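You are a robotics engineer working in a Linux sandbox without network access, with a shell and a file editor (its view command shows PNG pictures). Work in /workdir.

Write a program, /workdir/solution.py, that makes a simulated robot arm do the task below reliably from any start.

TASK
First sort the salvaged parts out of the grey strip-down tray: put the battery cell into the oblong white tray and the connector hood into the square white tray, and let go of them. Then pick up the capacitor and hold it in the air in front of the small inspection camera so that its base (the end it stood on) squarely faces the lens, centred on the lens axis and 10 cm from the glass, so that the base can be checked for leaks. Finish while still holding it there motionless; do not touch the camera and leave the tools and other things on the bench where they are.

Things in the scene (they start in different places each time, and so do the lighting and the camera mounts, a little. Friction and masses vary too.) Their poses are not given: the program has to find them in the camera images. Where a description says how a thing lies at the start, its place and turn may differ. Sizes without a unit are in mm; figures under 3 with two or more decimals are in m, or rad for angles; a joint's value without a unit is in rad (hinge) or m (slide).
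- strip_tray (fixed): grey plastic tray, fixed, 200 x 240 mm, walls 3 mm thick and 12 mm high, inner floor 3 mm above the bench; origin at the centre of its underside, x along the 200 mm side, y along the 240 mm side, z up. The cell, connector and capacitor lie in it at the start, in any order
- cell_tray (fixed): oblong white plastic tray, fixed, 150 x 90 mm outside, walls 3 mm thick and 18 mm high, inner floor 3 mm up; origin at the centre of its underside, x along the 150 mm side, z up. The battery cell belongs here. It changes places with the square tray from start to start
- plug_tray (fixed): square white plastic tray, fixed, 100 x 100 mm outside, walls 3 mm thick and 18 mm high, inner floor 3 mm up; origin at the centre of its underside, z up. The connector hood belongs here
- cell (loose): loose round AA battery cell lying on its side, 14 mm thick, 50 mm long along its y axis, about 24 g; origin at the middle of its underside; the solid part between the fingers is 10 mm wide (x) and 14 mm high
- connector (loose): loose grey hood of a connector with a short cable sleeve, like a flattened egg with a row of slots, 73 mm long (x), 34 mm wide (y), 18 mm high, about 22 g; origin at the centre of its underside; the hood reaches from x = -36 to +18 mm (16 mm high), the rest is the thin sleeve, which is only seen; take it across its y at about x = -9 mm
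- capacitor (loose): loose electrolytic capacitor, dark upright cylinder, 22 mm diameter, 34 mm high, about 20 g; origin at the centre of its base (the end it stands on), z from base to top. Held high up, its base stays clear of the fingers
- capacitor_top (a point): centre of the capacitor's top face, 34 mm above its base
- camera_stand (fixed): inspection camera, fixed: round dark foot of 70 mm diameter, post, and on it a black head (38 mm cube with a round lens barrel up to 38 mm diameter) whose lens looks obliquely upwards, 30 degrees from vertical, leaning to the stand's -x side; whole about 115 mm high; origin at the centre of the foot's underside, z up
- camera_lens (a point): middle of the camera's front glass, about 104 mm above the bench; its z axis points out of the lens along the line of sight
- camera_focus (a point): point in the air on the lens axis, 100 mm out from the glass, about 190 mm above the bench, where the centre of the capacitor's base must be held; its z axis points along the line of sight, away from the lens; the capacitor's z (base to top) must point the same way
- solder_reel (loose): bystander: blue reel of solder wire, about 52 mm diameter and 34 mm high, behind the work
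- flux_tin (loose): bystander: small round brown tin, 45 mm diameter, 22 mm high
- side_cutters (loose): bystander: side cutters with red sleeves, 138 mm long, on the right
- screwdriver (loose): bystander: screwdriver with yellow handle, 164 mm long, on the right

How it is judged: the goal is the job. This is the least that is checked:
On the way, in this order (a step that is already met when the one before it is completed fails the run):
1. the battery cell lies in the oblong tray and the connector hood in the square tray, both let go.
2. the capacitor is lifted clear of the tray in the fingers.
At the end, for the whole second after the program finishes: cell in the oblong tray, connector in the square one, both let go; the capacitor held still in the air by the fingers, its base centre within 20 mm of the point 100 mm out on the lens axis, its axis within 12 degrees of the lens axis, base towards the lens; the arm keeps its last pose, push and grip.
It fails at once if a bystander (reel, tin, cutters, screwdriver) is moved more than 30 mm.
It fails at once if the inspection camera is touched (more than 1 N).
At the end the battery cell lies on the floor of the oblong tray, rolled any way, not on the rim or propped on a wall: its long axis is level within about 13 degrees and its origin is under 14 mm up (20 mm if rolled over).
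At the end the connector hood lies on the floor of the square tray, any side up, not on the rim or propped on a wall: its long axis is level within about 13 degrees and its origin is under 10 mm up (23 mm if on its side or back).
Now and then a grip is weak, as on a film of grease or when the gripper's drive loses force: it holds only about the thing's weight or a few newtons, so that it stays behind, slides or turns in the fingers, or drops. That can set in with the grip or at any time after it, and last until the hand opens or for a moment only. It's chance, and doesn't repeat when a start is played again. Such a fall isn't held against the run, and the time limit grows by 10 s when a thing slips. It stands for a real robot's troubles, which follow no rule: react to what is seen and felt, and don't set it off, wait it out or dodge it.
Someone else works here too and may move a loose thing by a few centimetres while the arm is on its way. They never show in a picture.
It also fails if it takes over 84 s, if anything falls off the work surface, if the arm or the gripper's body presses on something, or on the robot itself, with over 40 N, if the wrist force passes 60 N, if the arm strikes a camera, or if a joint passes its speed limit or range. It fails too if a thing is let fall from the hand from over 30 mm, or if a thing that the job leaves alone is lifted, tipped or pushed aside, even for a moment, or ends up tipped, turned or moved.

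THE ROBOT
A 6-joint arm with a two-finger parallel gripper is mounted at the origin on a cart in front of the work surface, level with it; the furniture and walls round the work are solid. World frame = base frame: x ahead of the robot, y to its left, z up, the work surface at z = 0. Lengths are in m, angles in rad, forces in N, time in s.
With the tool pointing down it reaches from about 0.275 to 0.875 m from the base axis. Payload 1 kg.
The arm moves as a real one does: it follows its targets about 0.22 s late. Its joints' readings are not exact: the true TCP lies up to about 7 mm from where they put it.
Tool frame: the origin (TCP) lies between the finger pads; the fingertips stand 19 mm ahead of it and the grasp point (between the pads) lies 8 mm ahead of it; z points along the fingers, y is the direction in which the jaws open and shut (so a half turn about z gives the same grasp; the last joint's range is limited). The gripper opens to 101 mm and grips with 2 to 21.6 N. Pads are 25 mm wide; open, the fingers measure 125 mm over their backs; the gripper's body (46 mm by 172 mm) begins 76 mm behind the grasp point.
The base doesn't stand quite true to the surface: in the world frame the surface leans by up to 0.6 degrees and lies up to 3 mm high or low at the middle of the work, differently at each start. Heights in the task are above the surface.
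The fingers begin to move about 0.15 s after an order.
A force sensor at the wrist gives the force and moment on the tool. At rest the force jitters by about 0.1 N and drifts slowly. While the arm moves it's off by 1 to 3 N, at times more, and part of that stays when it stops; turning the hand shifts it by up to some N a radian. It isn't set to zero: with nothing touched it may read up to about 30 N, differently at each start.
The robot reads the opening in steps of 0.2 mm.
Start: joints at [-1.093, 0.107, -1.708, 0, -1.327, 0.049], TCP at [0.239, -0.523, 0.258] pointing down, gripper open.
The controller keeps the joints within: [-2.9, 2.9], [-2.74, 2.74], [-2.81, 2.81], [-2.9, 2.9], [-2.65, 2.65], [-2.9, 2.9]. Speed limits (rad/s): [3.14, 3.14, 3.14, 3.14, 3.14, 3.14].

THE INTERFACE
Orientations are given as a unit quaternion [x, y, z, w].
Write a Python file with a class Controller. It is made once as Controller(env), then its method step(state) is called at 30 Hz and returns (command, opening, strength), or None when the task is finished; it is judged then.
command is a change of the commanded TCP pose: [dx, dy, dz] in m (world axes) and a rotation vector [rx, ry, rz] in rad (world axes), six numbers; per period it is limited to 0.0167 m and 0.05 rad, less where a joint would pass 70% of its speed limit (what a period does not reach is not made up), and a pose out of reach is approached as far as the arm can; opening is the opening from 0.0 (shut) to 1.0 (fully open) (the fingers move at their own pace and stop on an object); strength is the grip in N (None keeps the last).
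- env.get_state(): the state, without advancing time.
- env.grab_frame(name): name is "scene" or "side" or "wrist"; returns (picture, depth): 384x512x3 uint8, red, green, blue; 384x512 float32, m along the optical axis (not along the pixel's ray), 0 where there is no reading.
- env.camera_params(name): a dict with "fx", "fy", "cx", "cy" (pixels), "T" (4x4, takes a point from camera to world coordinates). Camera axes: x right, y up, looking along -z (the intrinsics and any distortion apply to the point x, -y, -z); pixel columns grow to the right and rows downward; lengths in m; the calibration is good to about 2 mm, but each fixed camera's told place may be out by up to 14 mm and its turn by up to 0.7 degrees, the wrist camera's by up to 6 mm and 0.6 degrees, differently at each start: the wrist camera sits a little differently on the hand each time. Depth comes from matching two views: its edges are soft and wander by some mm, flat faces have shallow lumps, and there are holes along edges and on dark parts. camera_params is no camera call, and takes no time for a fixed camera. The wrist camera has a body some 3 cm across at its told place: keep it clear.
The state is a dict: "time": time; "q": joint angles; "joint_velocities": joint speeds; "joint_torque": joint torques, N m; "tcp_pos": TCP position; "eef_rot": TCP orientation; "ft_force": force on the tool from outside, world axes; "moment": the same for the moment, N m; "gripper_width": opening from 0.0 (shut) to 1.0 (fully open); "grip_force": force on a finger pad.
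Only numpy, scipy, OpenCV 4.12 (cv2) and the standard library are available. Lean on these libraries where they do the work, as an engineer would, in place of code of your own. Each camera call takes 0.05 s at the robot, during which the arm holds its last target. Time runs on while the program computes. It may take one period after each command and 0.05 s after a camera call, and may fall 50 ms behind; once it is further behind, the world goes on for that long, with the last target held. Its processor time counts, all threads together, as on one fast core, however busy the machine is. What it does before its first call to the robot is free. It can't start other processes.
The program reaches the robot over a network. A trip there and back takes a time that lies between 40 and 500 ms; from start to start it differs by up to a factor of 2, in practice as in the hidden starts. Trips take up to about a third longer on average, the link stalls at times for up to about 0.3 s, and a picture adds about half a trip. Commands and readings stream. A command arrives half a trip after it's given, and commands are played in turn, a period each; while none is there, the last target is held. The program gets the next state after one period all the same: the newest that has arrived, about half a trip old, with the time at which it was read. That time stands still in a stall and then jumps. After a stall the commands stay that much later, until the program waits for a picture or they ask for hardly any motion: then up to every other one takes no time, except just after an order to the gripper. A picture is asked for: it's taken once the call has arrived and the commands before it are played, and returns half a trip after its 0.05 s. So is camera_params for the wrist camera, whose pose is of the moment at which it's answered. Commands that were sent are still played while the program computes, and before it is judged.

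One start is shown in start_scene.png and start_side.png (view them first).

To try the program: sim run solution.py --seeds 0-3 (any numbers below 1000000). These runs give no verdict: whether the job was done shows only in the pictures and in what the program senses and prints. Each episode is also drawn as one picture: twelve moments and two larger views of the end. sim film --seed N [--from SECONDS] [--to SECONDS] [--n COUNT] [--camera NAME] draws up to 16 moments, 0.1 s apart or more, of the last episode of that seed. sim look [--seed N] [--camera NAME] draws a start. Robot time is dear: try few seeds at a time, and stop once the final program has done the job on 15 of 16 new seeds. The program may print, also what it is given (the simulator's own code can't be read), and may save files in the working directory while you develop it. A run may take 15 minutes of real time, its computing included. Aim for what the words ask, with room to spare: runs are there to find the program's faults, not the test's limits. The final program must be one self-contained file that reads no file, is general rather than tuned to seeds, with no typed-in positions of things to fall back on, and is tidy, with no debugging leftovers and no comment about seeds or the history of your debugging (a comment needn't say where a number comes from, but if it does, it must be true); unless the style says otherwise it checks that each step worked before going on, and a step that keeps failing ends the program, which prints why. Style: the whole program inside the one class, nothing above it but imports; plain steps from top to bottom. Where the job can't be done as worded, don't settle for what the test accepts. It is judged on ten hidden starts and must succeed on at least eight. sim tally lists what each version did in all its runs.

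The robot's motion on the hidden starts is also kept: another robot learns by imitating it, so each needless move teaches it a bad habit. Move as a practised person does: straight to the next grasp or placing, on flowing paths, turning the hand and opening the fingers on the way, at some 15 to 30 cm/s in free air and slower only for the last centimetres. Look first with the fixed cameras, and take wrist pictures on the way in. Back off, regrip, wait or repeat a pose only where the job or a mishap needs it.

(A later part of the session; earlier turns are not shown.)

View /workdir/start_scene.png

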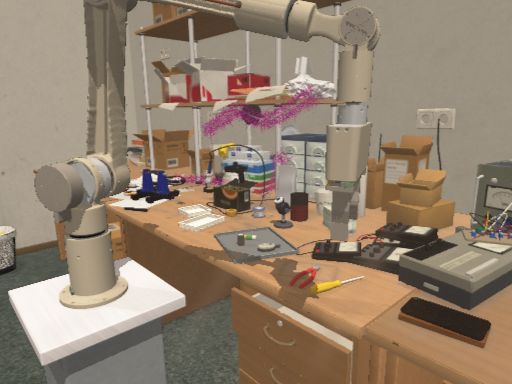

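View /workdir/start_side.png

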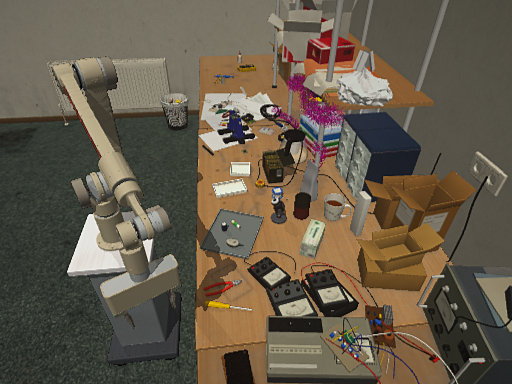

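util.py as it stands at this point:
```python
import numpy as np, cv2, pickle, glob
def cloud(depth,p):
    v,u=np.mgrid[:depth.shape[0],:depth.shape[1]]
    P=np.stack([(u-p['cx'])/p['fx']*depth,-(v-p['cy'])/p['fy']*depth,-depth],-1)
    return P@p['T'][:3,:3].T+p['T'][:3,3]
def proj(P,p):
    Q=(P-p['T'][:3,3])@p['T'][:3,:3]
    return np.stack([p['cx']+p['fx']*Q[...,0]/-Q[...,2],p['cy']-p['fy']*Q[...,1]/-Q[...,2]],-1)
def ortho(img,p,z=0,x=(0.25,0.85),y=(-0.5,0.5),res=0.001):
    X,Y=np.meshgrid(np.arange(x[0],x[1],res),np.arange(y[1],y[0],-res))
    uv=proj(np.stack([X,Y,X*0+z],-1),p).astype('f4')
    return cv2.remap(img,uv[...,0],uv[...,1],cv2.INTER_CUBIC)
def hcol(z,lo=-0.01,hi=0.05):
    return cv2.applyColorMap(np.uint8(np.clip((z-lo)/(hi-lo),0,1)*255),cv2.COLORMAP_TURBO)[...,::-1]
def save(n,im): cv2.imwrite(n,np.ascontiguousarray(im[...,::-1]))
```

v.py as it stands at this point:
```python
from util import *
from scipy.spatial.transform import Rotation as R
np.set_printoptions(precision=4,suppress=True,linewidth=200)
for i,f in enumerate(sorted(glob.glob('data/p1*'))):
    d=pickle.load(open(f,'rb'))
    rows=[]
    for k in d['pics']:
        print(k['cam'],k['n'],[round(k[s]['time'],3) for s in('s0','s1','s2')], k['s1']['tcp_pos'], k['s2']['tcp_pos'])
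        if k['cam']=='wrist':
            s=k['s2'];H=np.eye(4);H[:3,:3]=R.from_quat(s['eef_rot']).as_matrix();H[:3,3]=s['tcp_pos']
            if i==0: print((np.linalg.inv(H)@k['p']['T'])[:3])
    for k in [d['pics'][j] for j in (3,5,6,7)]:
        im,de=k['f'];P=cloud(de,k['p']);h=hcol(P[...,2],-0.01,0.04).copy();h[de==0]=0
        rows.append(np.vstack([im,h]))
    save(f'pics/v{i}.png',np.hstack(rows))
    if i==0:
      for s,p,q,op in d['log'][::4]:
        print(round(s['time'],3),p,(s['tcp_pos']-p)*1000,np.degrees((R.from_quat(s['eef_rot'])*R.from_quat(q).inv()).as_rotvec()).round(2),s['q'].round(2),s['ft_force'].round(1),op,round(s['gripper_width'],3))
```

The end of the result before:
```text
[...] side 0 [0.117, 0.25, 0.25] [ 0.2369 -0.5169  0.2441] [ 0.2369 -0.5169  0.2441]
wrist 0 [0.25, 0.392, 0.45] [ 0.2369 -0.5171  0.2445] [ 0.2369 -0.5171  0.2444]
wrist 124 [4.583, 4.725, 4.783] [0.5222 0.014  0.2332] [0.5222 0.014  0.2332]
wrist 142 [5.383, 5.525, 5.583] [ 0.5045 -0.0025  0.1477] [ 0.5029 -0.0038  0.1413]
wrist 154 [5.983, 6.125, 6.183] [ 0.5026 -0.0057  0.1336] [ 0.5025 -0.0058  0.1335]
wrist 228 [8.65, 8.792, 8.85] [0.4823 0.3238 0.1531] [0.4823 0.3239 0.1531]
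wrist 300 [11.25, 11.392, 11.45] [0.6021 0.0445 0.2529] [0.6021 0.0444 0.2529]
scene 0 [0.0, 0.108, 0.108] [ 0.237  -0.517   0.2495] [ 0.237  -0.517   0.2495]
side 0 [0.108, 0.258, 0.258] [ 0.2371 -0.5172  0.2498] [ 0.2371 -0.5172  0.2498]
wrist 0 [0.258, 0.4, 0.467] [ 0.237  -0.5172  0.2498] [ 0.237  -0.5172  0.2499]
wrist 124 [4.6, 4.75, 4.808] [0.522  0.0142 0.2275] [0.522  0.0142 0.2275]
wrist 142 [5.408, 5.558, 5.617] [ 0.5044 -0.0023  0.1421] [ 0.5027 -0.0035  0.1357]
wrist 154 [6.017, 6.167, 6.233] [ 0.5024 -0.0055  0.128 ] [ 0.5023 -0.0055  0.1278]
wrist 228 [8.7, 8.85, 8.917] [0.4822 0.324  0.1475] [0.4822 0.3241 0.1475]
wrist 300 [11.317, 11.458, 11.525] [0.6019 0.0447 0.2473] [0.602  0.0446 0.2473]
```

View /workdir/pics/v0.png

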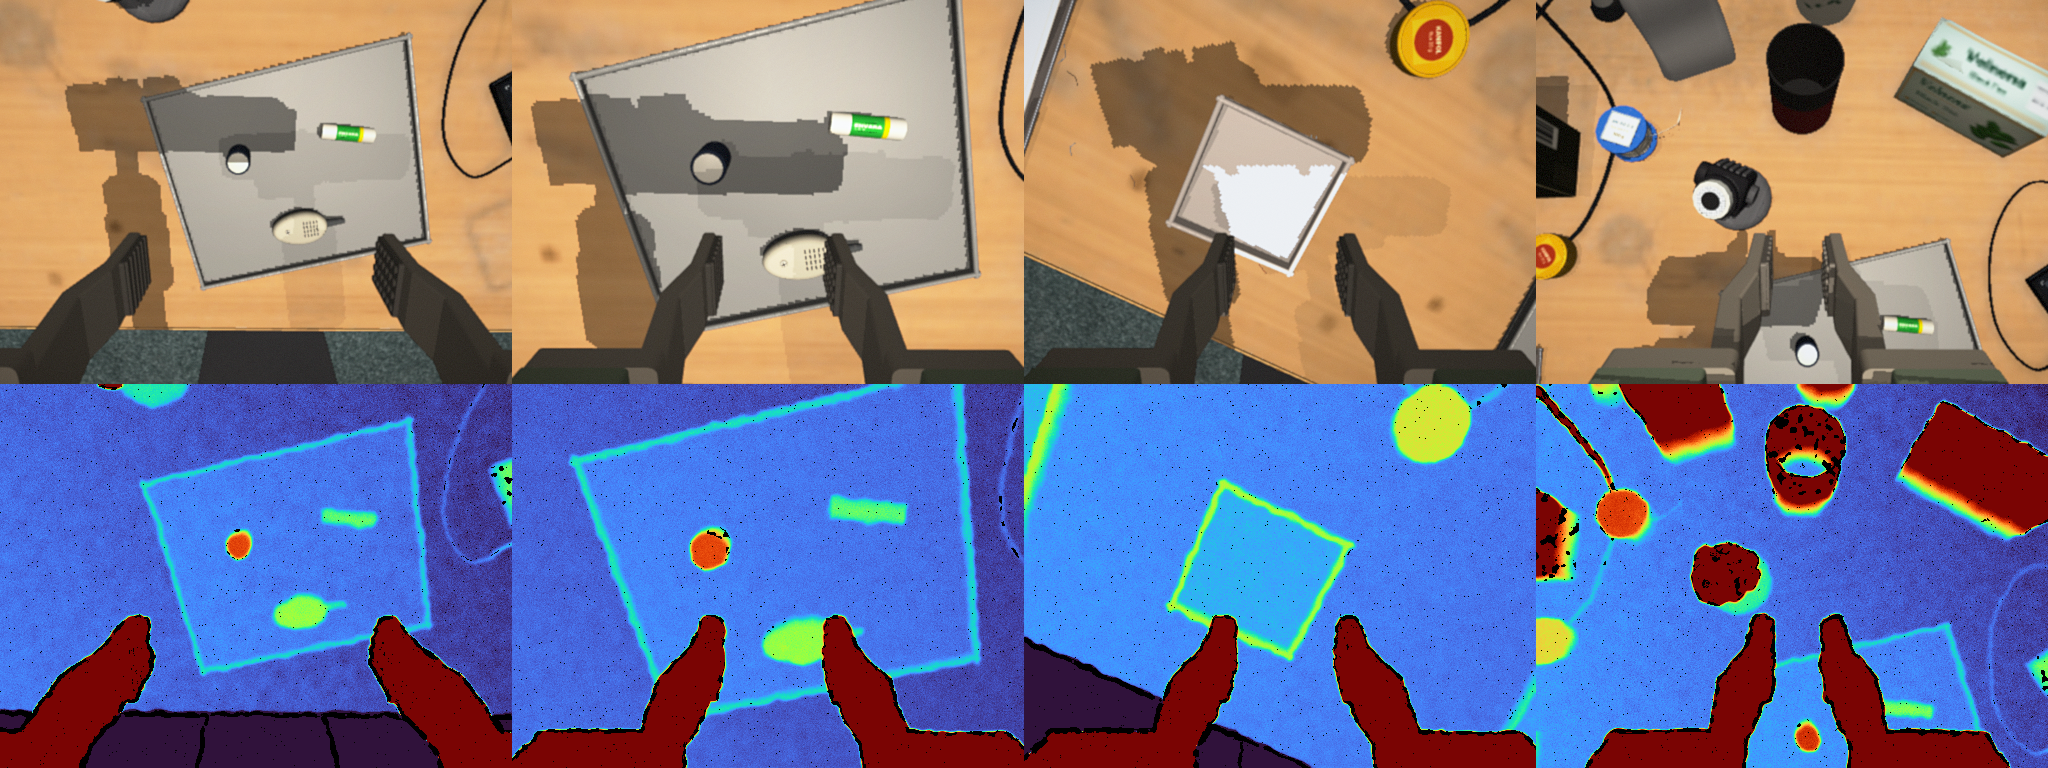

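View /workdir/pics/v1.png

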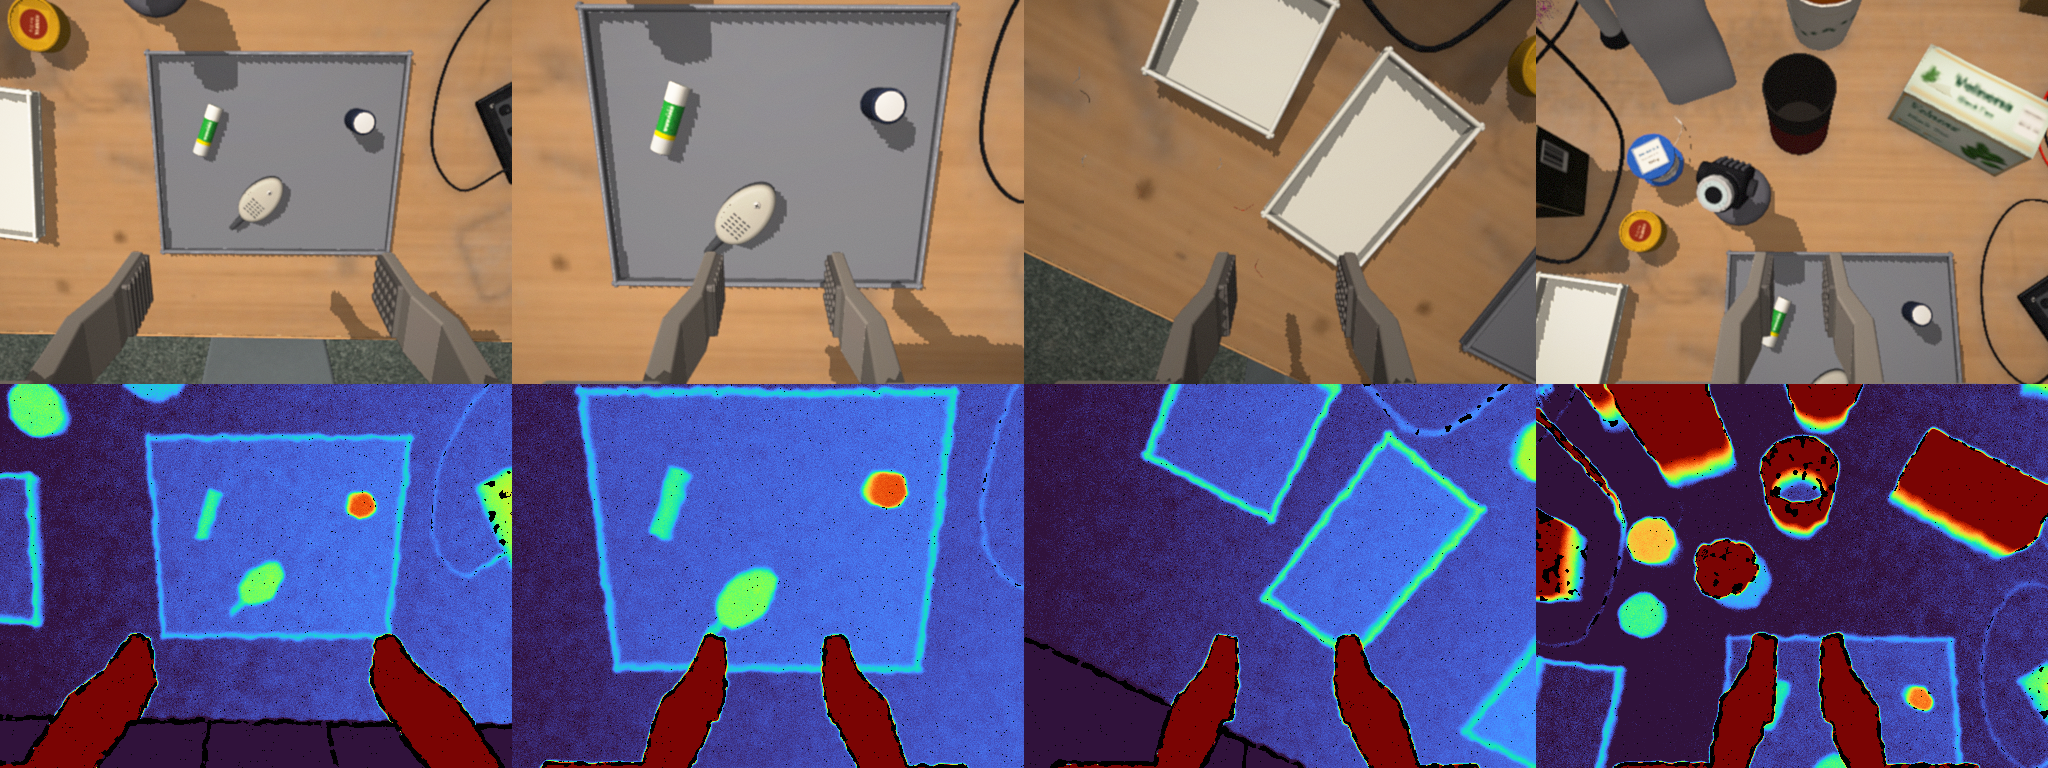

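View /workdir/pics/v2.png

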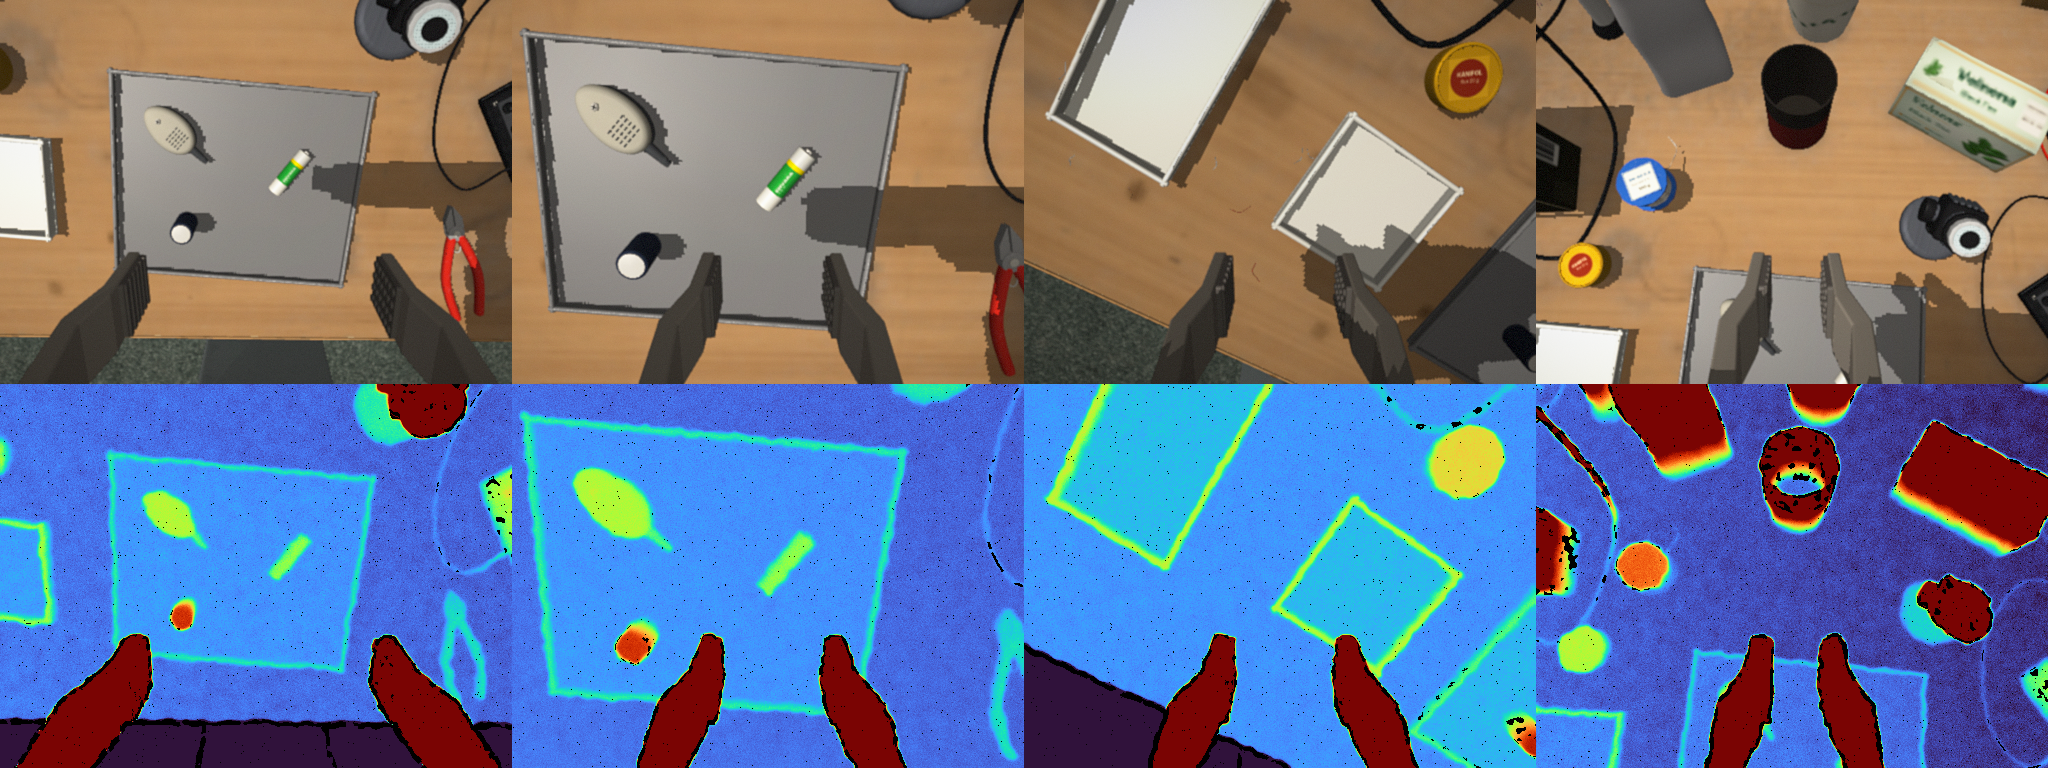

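```bash
cd /workdir; cat > v.py <<'E'
from util import *
from scipy.spatial.transform import Rotation as R
np.set_printoptions(precision=1,suppress=True,linewidth=200)
def H(s):
    M=np.eye(4);M[:3,:3]=R.from_quat(s['eef_rot']).as_matrix();M[:3,3]=s['tcp_pos'];return M
S=[]
for f in sorted(glob.glob('data/start*')):
    d=pickle.load(open(f,'rb'));S.append(d['wrist'][0])
for f in sorted(glob.glob('data/p1*')):
    d=pickle.load(open(f,'rb'));k=d['pics'][2];S.append(k['f'])
    p=dict(k['p']);p['T']=np.linalg.inv(H(k['s2']))@p['T'];print(p['T'][:3,3]*1000)
cols=[]
for im,de in S:
    P=cloud(de,p)[(de>0)&(de<0.2)]*1000
    a=np.zeros((900,400,3),'u1')
    def plot(u,v,c,oy):
        u=(u*4).astype(int);v=(v*4).astype(int)+oy;m=(u>=0)&(u<400)&(v>=0)&(v<900);a[v[m],u[m]]=c[m]
    Q=P[P[:,1]>0]
    plot(Q[:,1],Q[:,2]+70,hcol(Q[:,0:1],-15,25)[:,0],0)
    plot(Q[:,0]+50,Q[:,2]+70,hcol(Q[:,1:2],45,80)[:,0],450)
    a[(70+19)*4]=90;a[450+(70+19)*4]=90;a[:450,202]=90;a[450:,200]=90;a[450:,250]=90;a[450:,150]=90
    cols.append(a)
save('pics/f.png',np.hstack(cols))
rows=[]
for f,(u,v) in zip(sorted(glob.glob('data/p1*')),[(195,192),(195,190),(410,228)]):
    d=pickle.load(open(f,'rb'));k=d['pics'][7];im,de=k['f'];P=cloud(de,k['p'])
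    h=hcol(P[...,2],-0.01,0.12).copy();h[de==0]=0
    sl=np.s_[v-55:v+55,u-55:u+55]
    g=np.uint8(255*(im/255.)**0.5)
    rows.append(np.vstack([cv2.resize(x[sl],None,fx=5,fy=5,interpolation=cv2.INTER_CUBIC) for x in (g,h)]))
save('pics/s.png',np.hstack(rows))
E
python3 v.py
```

View /workdir/pics/f.png

View /workdir/pics/s.png

```text
[  83.     1.  -127.6]
[  83.     1.  -127.6]
[  83.     1.  -127.6]
```

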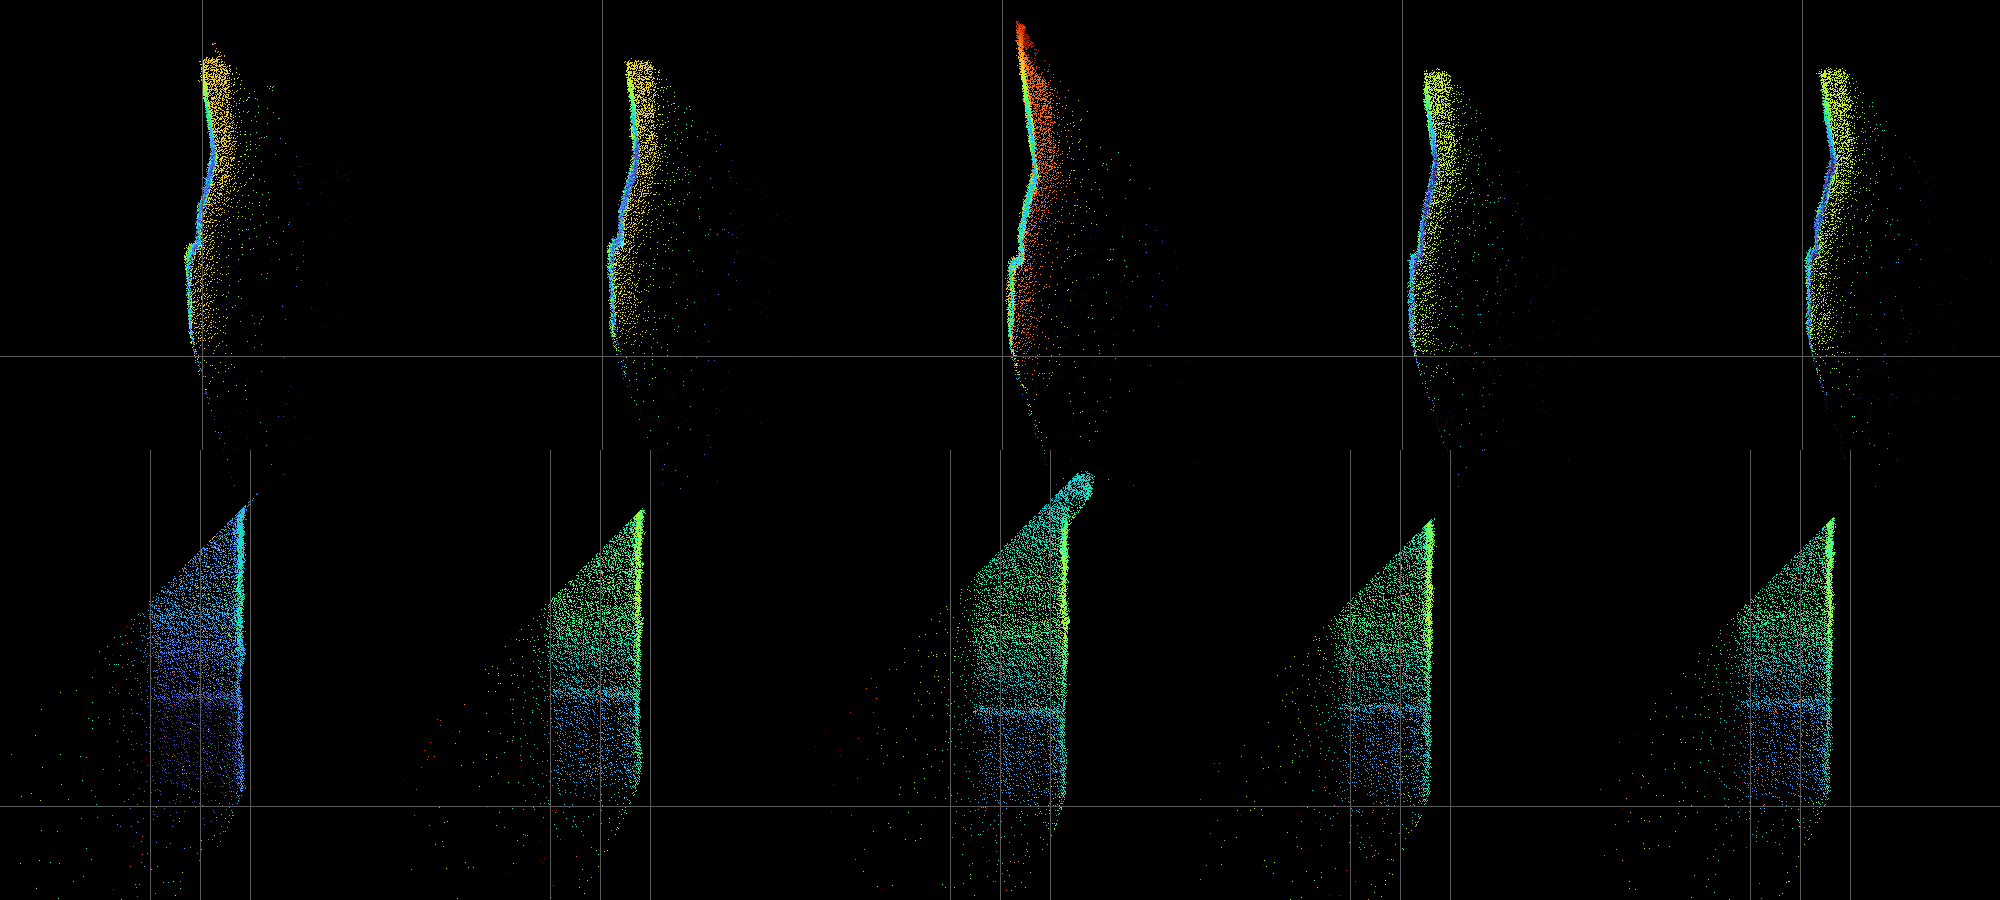

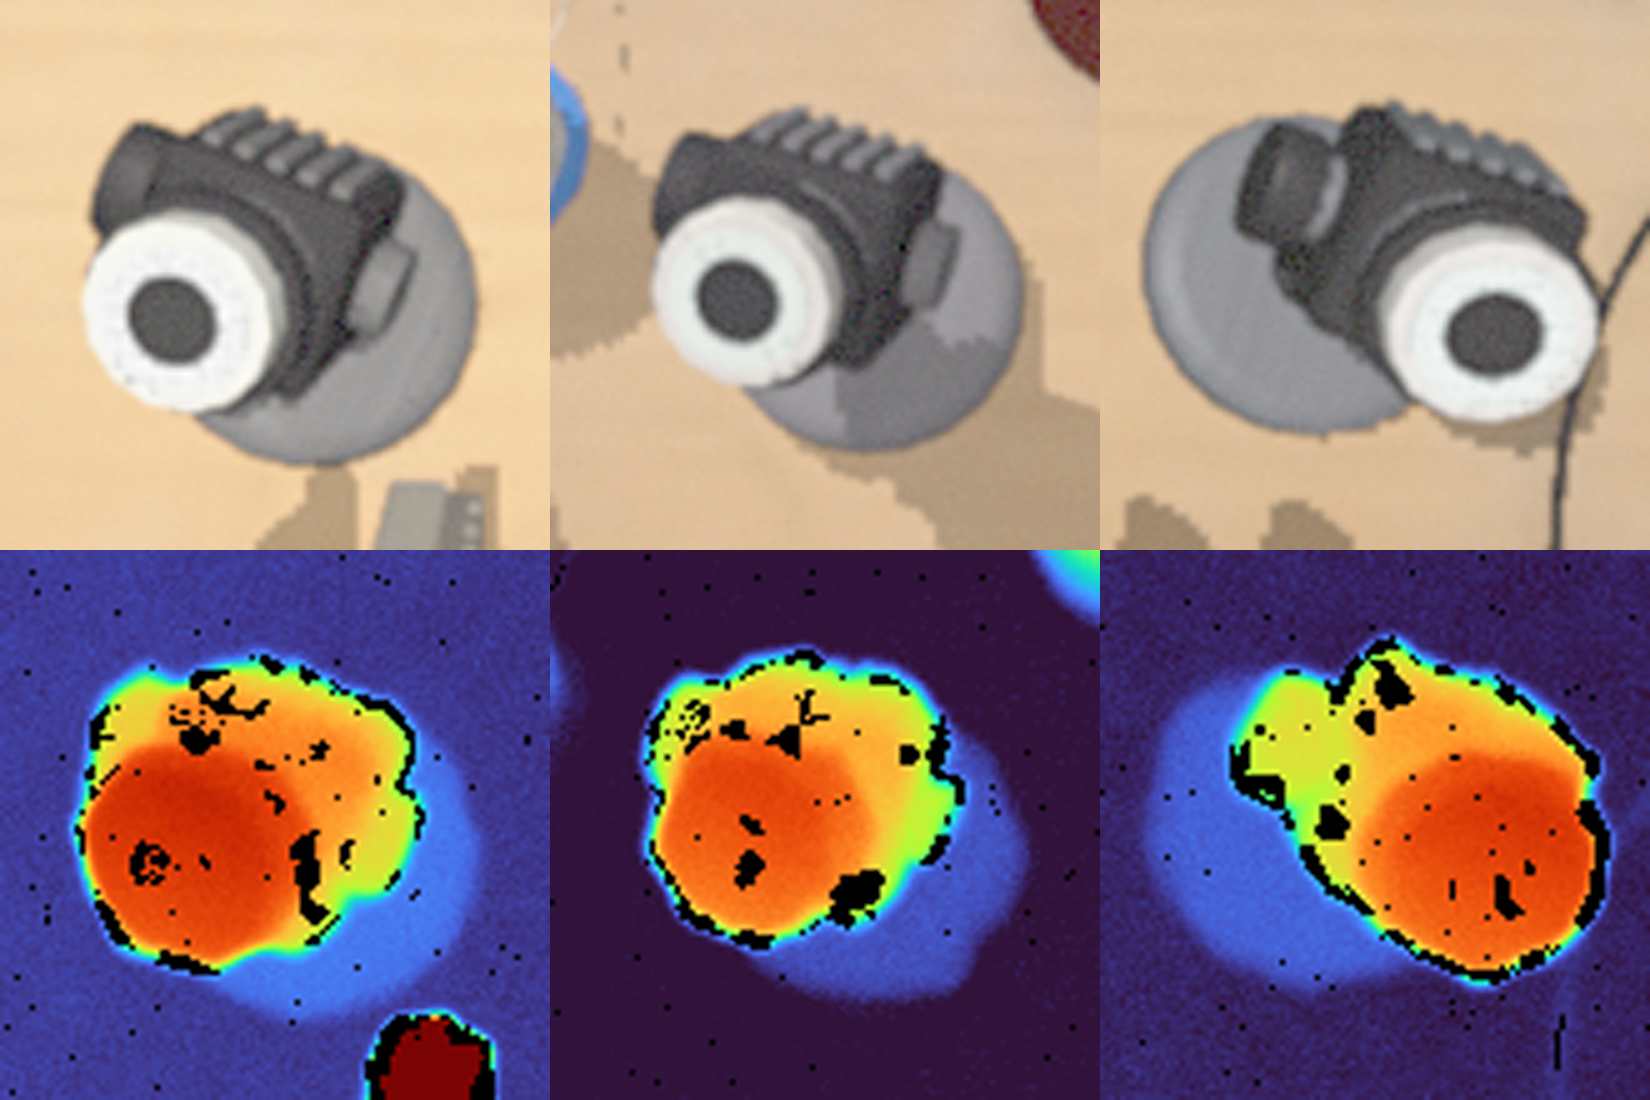

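```bash
cd /workdir; cat > v.py <<'E'
from util import *
from scipy.spatial.transform import Rotation as R
from scipy.optimize import least_squares
np.set_printoptions(precision=2,suppress=True,linewidth=200)
def H(s):
    M=np.eye(4);M[:3,:3]=R.from_quat(s['eef_rot']).as_matrix();M[:3,3]=s['tcp_pos'];return M
S=[]
for f in sorted(glob.glob('data/p1*')):
    d=pickle.load(open(f,'rb'));k=d['pics'][3];S.append(k['f'])
    p=dict(k['p']);p['T']=np.linalg.inv(H(k['s2']))@p['T']
print(repr(p['T']))
crops=[]
for f in sorted(glob.glob('data/p1*')):
  d=pickle.load(open(f,'rb'))
  for j in (2,3,5,6,7):
    k=d['pics'][j];im,de=k['f'];w=k['s1']['gripper_width']*101/2
    P=cloud(de,p)[(de>0)&(de<0.19)]*1000
    P=P[(P[:,2]>-45)&(P[:,2]<12)&(abs(P[:,1])<w+35)]
    out=[]
    for sg in(1,-1):
        Q=P[P[:,1]*sg>0]
        h,e=np.histogram(Q[:,0],np.arange(-5,25,0.5));x=e[h.argmax()];x=np.median(Q[abs(Q[:,0]-x)<1.5,0]);out.append(x)
    xf=np.mean(out)
    I=P[(P[:,0]<xf-4)&(P[:,0]>xf-16)]
    kz=[-55,-31,-9.5,-8,15];ky=[3.8,6.3,2.5,0,0.3]
    r=least_squares(lambda a:abs(I[:,1]-a[0])-w-a[2]-np.interp(I[:,2]-a[1],kz,ky),[0,2,0],loss='soft_l1',f_scale=0.5)
    print(j,round(w,1),np.array(out),r.x,np.median(abs(r.fun)))
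    if j==3:
        # draw model lines
        big=cv2.resize(im,None,fx=8,fy=8,interpolation=cv2.INTER_CUBIC)
        for sg in(1,-1):
            for z in (-8,15,17,19,21):
                uv=(proj(np.array([[xf,r.x[0]+sg*(w-4),z+r.x[1]],[xf,r.x[0]+sg*(w),z+r.x[1]]])/1000,p)+.5)*8
                cv2.line(big,tuple(uv[0].astype(int)),tuple(uv[1].astype(int)),(255,0,0) if z==19 else (0,0,255),1)
            u,v=uv[1].astype(int);crops.append(big[v-80:v+480,u-160:u+160])
        I=I-[xf,*r.x[:2]];print([ (z,round(np.median(abs(I[abs(I[:,2]-z)<1,1]))-w,1)) for z in range(-44,12,3) if (abs(I[:,2]-z)<1).any()])
save('pics/f.png',np.hstack(crops))
for f,(u,v) in zip(sorted(glob.glob('data/p1*')),[(175,200),(177,194),(434,239)]):
    d=pickle.load(open(f,'rb'));k=d['pics'][7];im,de=k['f'];P=cloud(de,k['p']);ok=de>0
    B=P[ok&(abs(P[...,2])<0.02)&(np.hypot(*(np.mgrid[:384,:512]-np.array([v,u])[:,None,None]))<130)]
    A=np.c_[B[:,:2],np.ones(len(B))];m=np.ones(len(B),bool)
    for it in range(6): c=np.linalg.lstsq(A[m],B[m,2],rcond=None)[0];m=abs(A@c-B[:,2])<0.004/(1+it/3)
    P[...,2]-=P[...,:2]@c[:2]+c[2]
    c0=np.median(P[v-4:v+5,u-4:u+5][ok[v-4:v+5,u-4:u+5]],0)
    for rr in ((0,.015),(.008,.015),(0,.012)):
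        dd=np.linalg.norm(P-c0,axis=-1);Q=P[ok&(dd<rr[1])&(dd>rr[0])]
        n=np.linalg.svd(Q-Q.mean(0),full_matrices=False)[2][2];n*=np.sign(n[2])
        print(c0*1000,'tilt',np.degrees(np.arccos(n[2])).round(1),'yaw',np.degrees(np.arctan2(-n[1],-n[0])).round(1),np.std((Q-Q.mean(0))@n)*1000)
    F=P[ok&(np.linalg.norm(P[...,:2]-c0[:2],axis=-1)<0.07)&(P[...,2]>0.004)&(P[...,2]<0.011)]
    hull=cv2.convexHull(F[:,:2].astype('f4'))[:,0]
    r=least_squares(lambda a:np.linalg.norm(hull-a,axis=1)-0.035,F[:,:2].mean(0),loss='cauchy',f_scale=0.001)
    o=r.x-c0[:2];print('foot',r.x*1000,np.linalg.norm(o)*1000,np.degrees(np.arctan2(o[1],o[0])),np.median(F[:,2]),np.degrees(c[:2]))
E
python3 v.py
```

View /workdir/pics/f.png

```text
array([[ 0.  ,  0.95,  0.31,  0.08],
       [ 1.  , -0.  , -0.  ,  0.  ],
       [-0.  ,  0.31, -0.95, -0.13],
       [ 0.  ,  0.  ,  0.  ,  1.  ]])
2 50.5 [15.93 16.04] [1.9  4.22 0.05] 0.4007133362950346
3 50.5 [15.8  16.14] [1.92 4.17 0.12] 0.40466063744331304
[(-44, np.float64(5.2)), (-41, np.float64(5.6)), (-38, np.float64(5.9)), (-35, np.float64(6.3)), (-32, np.float64(6.7)), (-29, np.float64(6.3)), (-26, np.float64(5.6)), (-23, np.float64(4.7)), (-20, np.float64(3.8)), (-17, np.float64(3.2)), (-14, np.float64(2.8)), (-11, np.float64(2.8)), (-8, np.float64(1.2)), (-5, np.float64(0.2)), (-2, np.float64(0.1)), (1, np.float64(0.1)), (4, np.float64(0.1)), (7, np.float64(0.0))]
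5 22.8 [16.01 16.2 ] [ 1.92  4.56 -0.03] 0.330506262849108
6 22.8 [16.04 16.18] [ 1.86  4.58 -0.03] 0.36040652626662867
7 11.1 [16.07 16.08] [ 1.86  4.01 -0.01] 0.3459416873279676
2 50.5 [7.   6.83] [1.82 3.5  0.16] 0.36498589676242155
3 50.5 [6.96 6.77] [1.88 3.47 0.15] 0.37347203466358075
[(-44, np.float64(5.3)), (-41, np.float64(5.6)), (-38, np.float64(6.0)), (-35, np.float64(6.2)), (-32, np.float64(6.4)), (-29, np.float64(6.1)), (-26, np.float64(5.7)), (-23, np.float64(4.9)), (-20, np.float64(4.2)), (-17, np.float64(3.5)), (-14, np.float64(3.1)), (-11, np.float64(2.8)), (-8, np.float64(1.2)), (-5, np.float64(0.1)), (-2, np.float64(-0.1)), (1, np.float64(-0.0)), (4, np.float64(0.1)), (7, np.float64(0.3))]
5 22.8 [7.03 6.96] [1.87 3.53 0.08] 0.373634458966837
6 22.8 [7.04 6.97] [1.87 3.51 0.09] 0.3504125253426851
7 11.1 [7.   7.02] [ 1.88  3.8  -0.07] 0.45977500021987217
2 50.5 [7.14 7.49] [1.13 2.12 0.15] 0.4075977890225171
3 50.5 [7.17 7.51] [1.14 2.14 0.15] 0.45362242516881235
[(-44, np.float64(5.2)), (-41, np.float64(5.7)), (-38, np.float64(6.1)), (-35, np.float64(6.4)), (-32, np.float64(6.7)), (-29, np.float64(6.2)), (-26, np.float64(5.4)), (-23, np.float64(4.6)), (-20, np.float64(4.0)), (-17, np.float64(3.2)), (-14, np.float64(2.8)), (-11, np.float64(2.8)), (-8, np.float64(1.3)), (-5, np.float64(0.0)), (-2, np.float64(-0.1)), (1, np.float64(0.1)), (4, np.float64(0.3)), (7, np.float64(0.2)), (10, np.float64(0.5))]
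5 22.8 [7.21 7.37] [ 1.03  2.4  -0.12] 0.3391553232271982
6 22.8 [7.21 7.46] [ 1.05  2.42 -0.1 ] 0.3326744095328982
7 11.1 [7.35 7.57] [ 1.09  2.32 -0.17] 0.38447870229276104
[660.  114.2 105.3] tilt 25.4 yaw -15.6 1.1832656894035116
[660.  114.2 105.3] tilt 25.5 yaw -15.1 1.2190630142479055
[660.  114.2 105.3] tilt 27.6 yaw -21.9 0.7153640025921179
foot [691.91 127.86] 34.7087802901277 23.16664982315415 0.008532138894624744 [-0.15  0.69]
[676.36 114.3  105.32] tilt 26.5 yaw -20.8 1.0961585617131135
[676.36 114.3  105.32] tilt 26.6 yaw -21.7 1.1320593714699416
[676.36 114.3  105.32] tilt 28.3 yaw -20.7 0.6790459241278386
foot [709.69 126.1 ] 35.364844085127196 19.48986475371848 0.007911495567875366 [-0.08 -0.5 ]
[635.88 -97.87 105.2 ] tilt 27.6 yaw -23.7 1.0919228799481189
[635.88 -97.87 105.2 ] tilt 27.5 yaw -23.7 1.1132596734624223
[635.88 -97.87 105.2 ] tilt 29.3 yaw -20.8 0.7366571559180214
foot [ 657.85 -105.89] 23.385308956157782 -20.064483215258402 0.008504686480066904 [-0.11  0.41]
```

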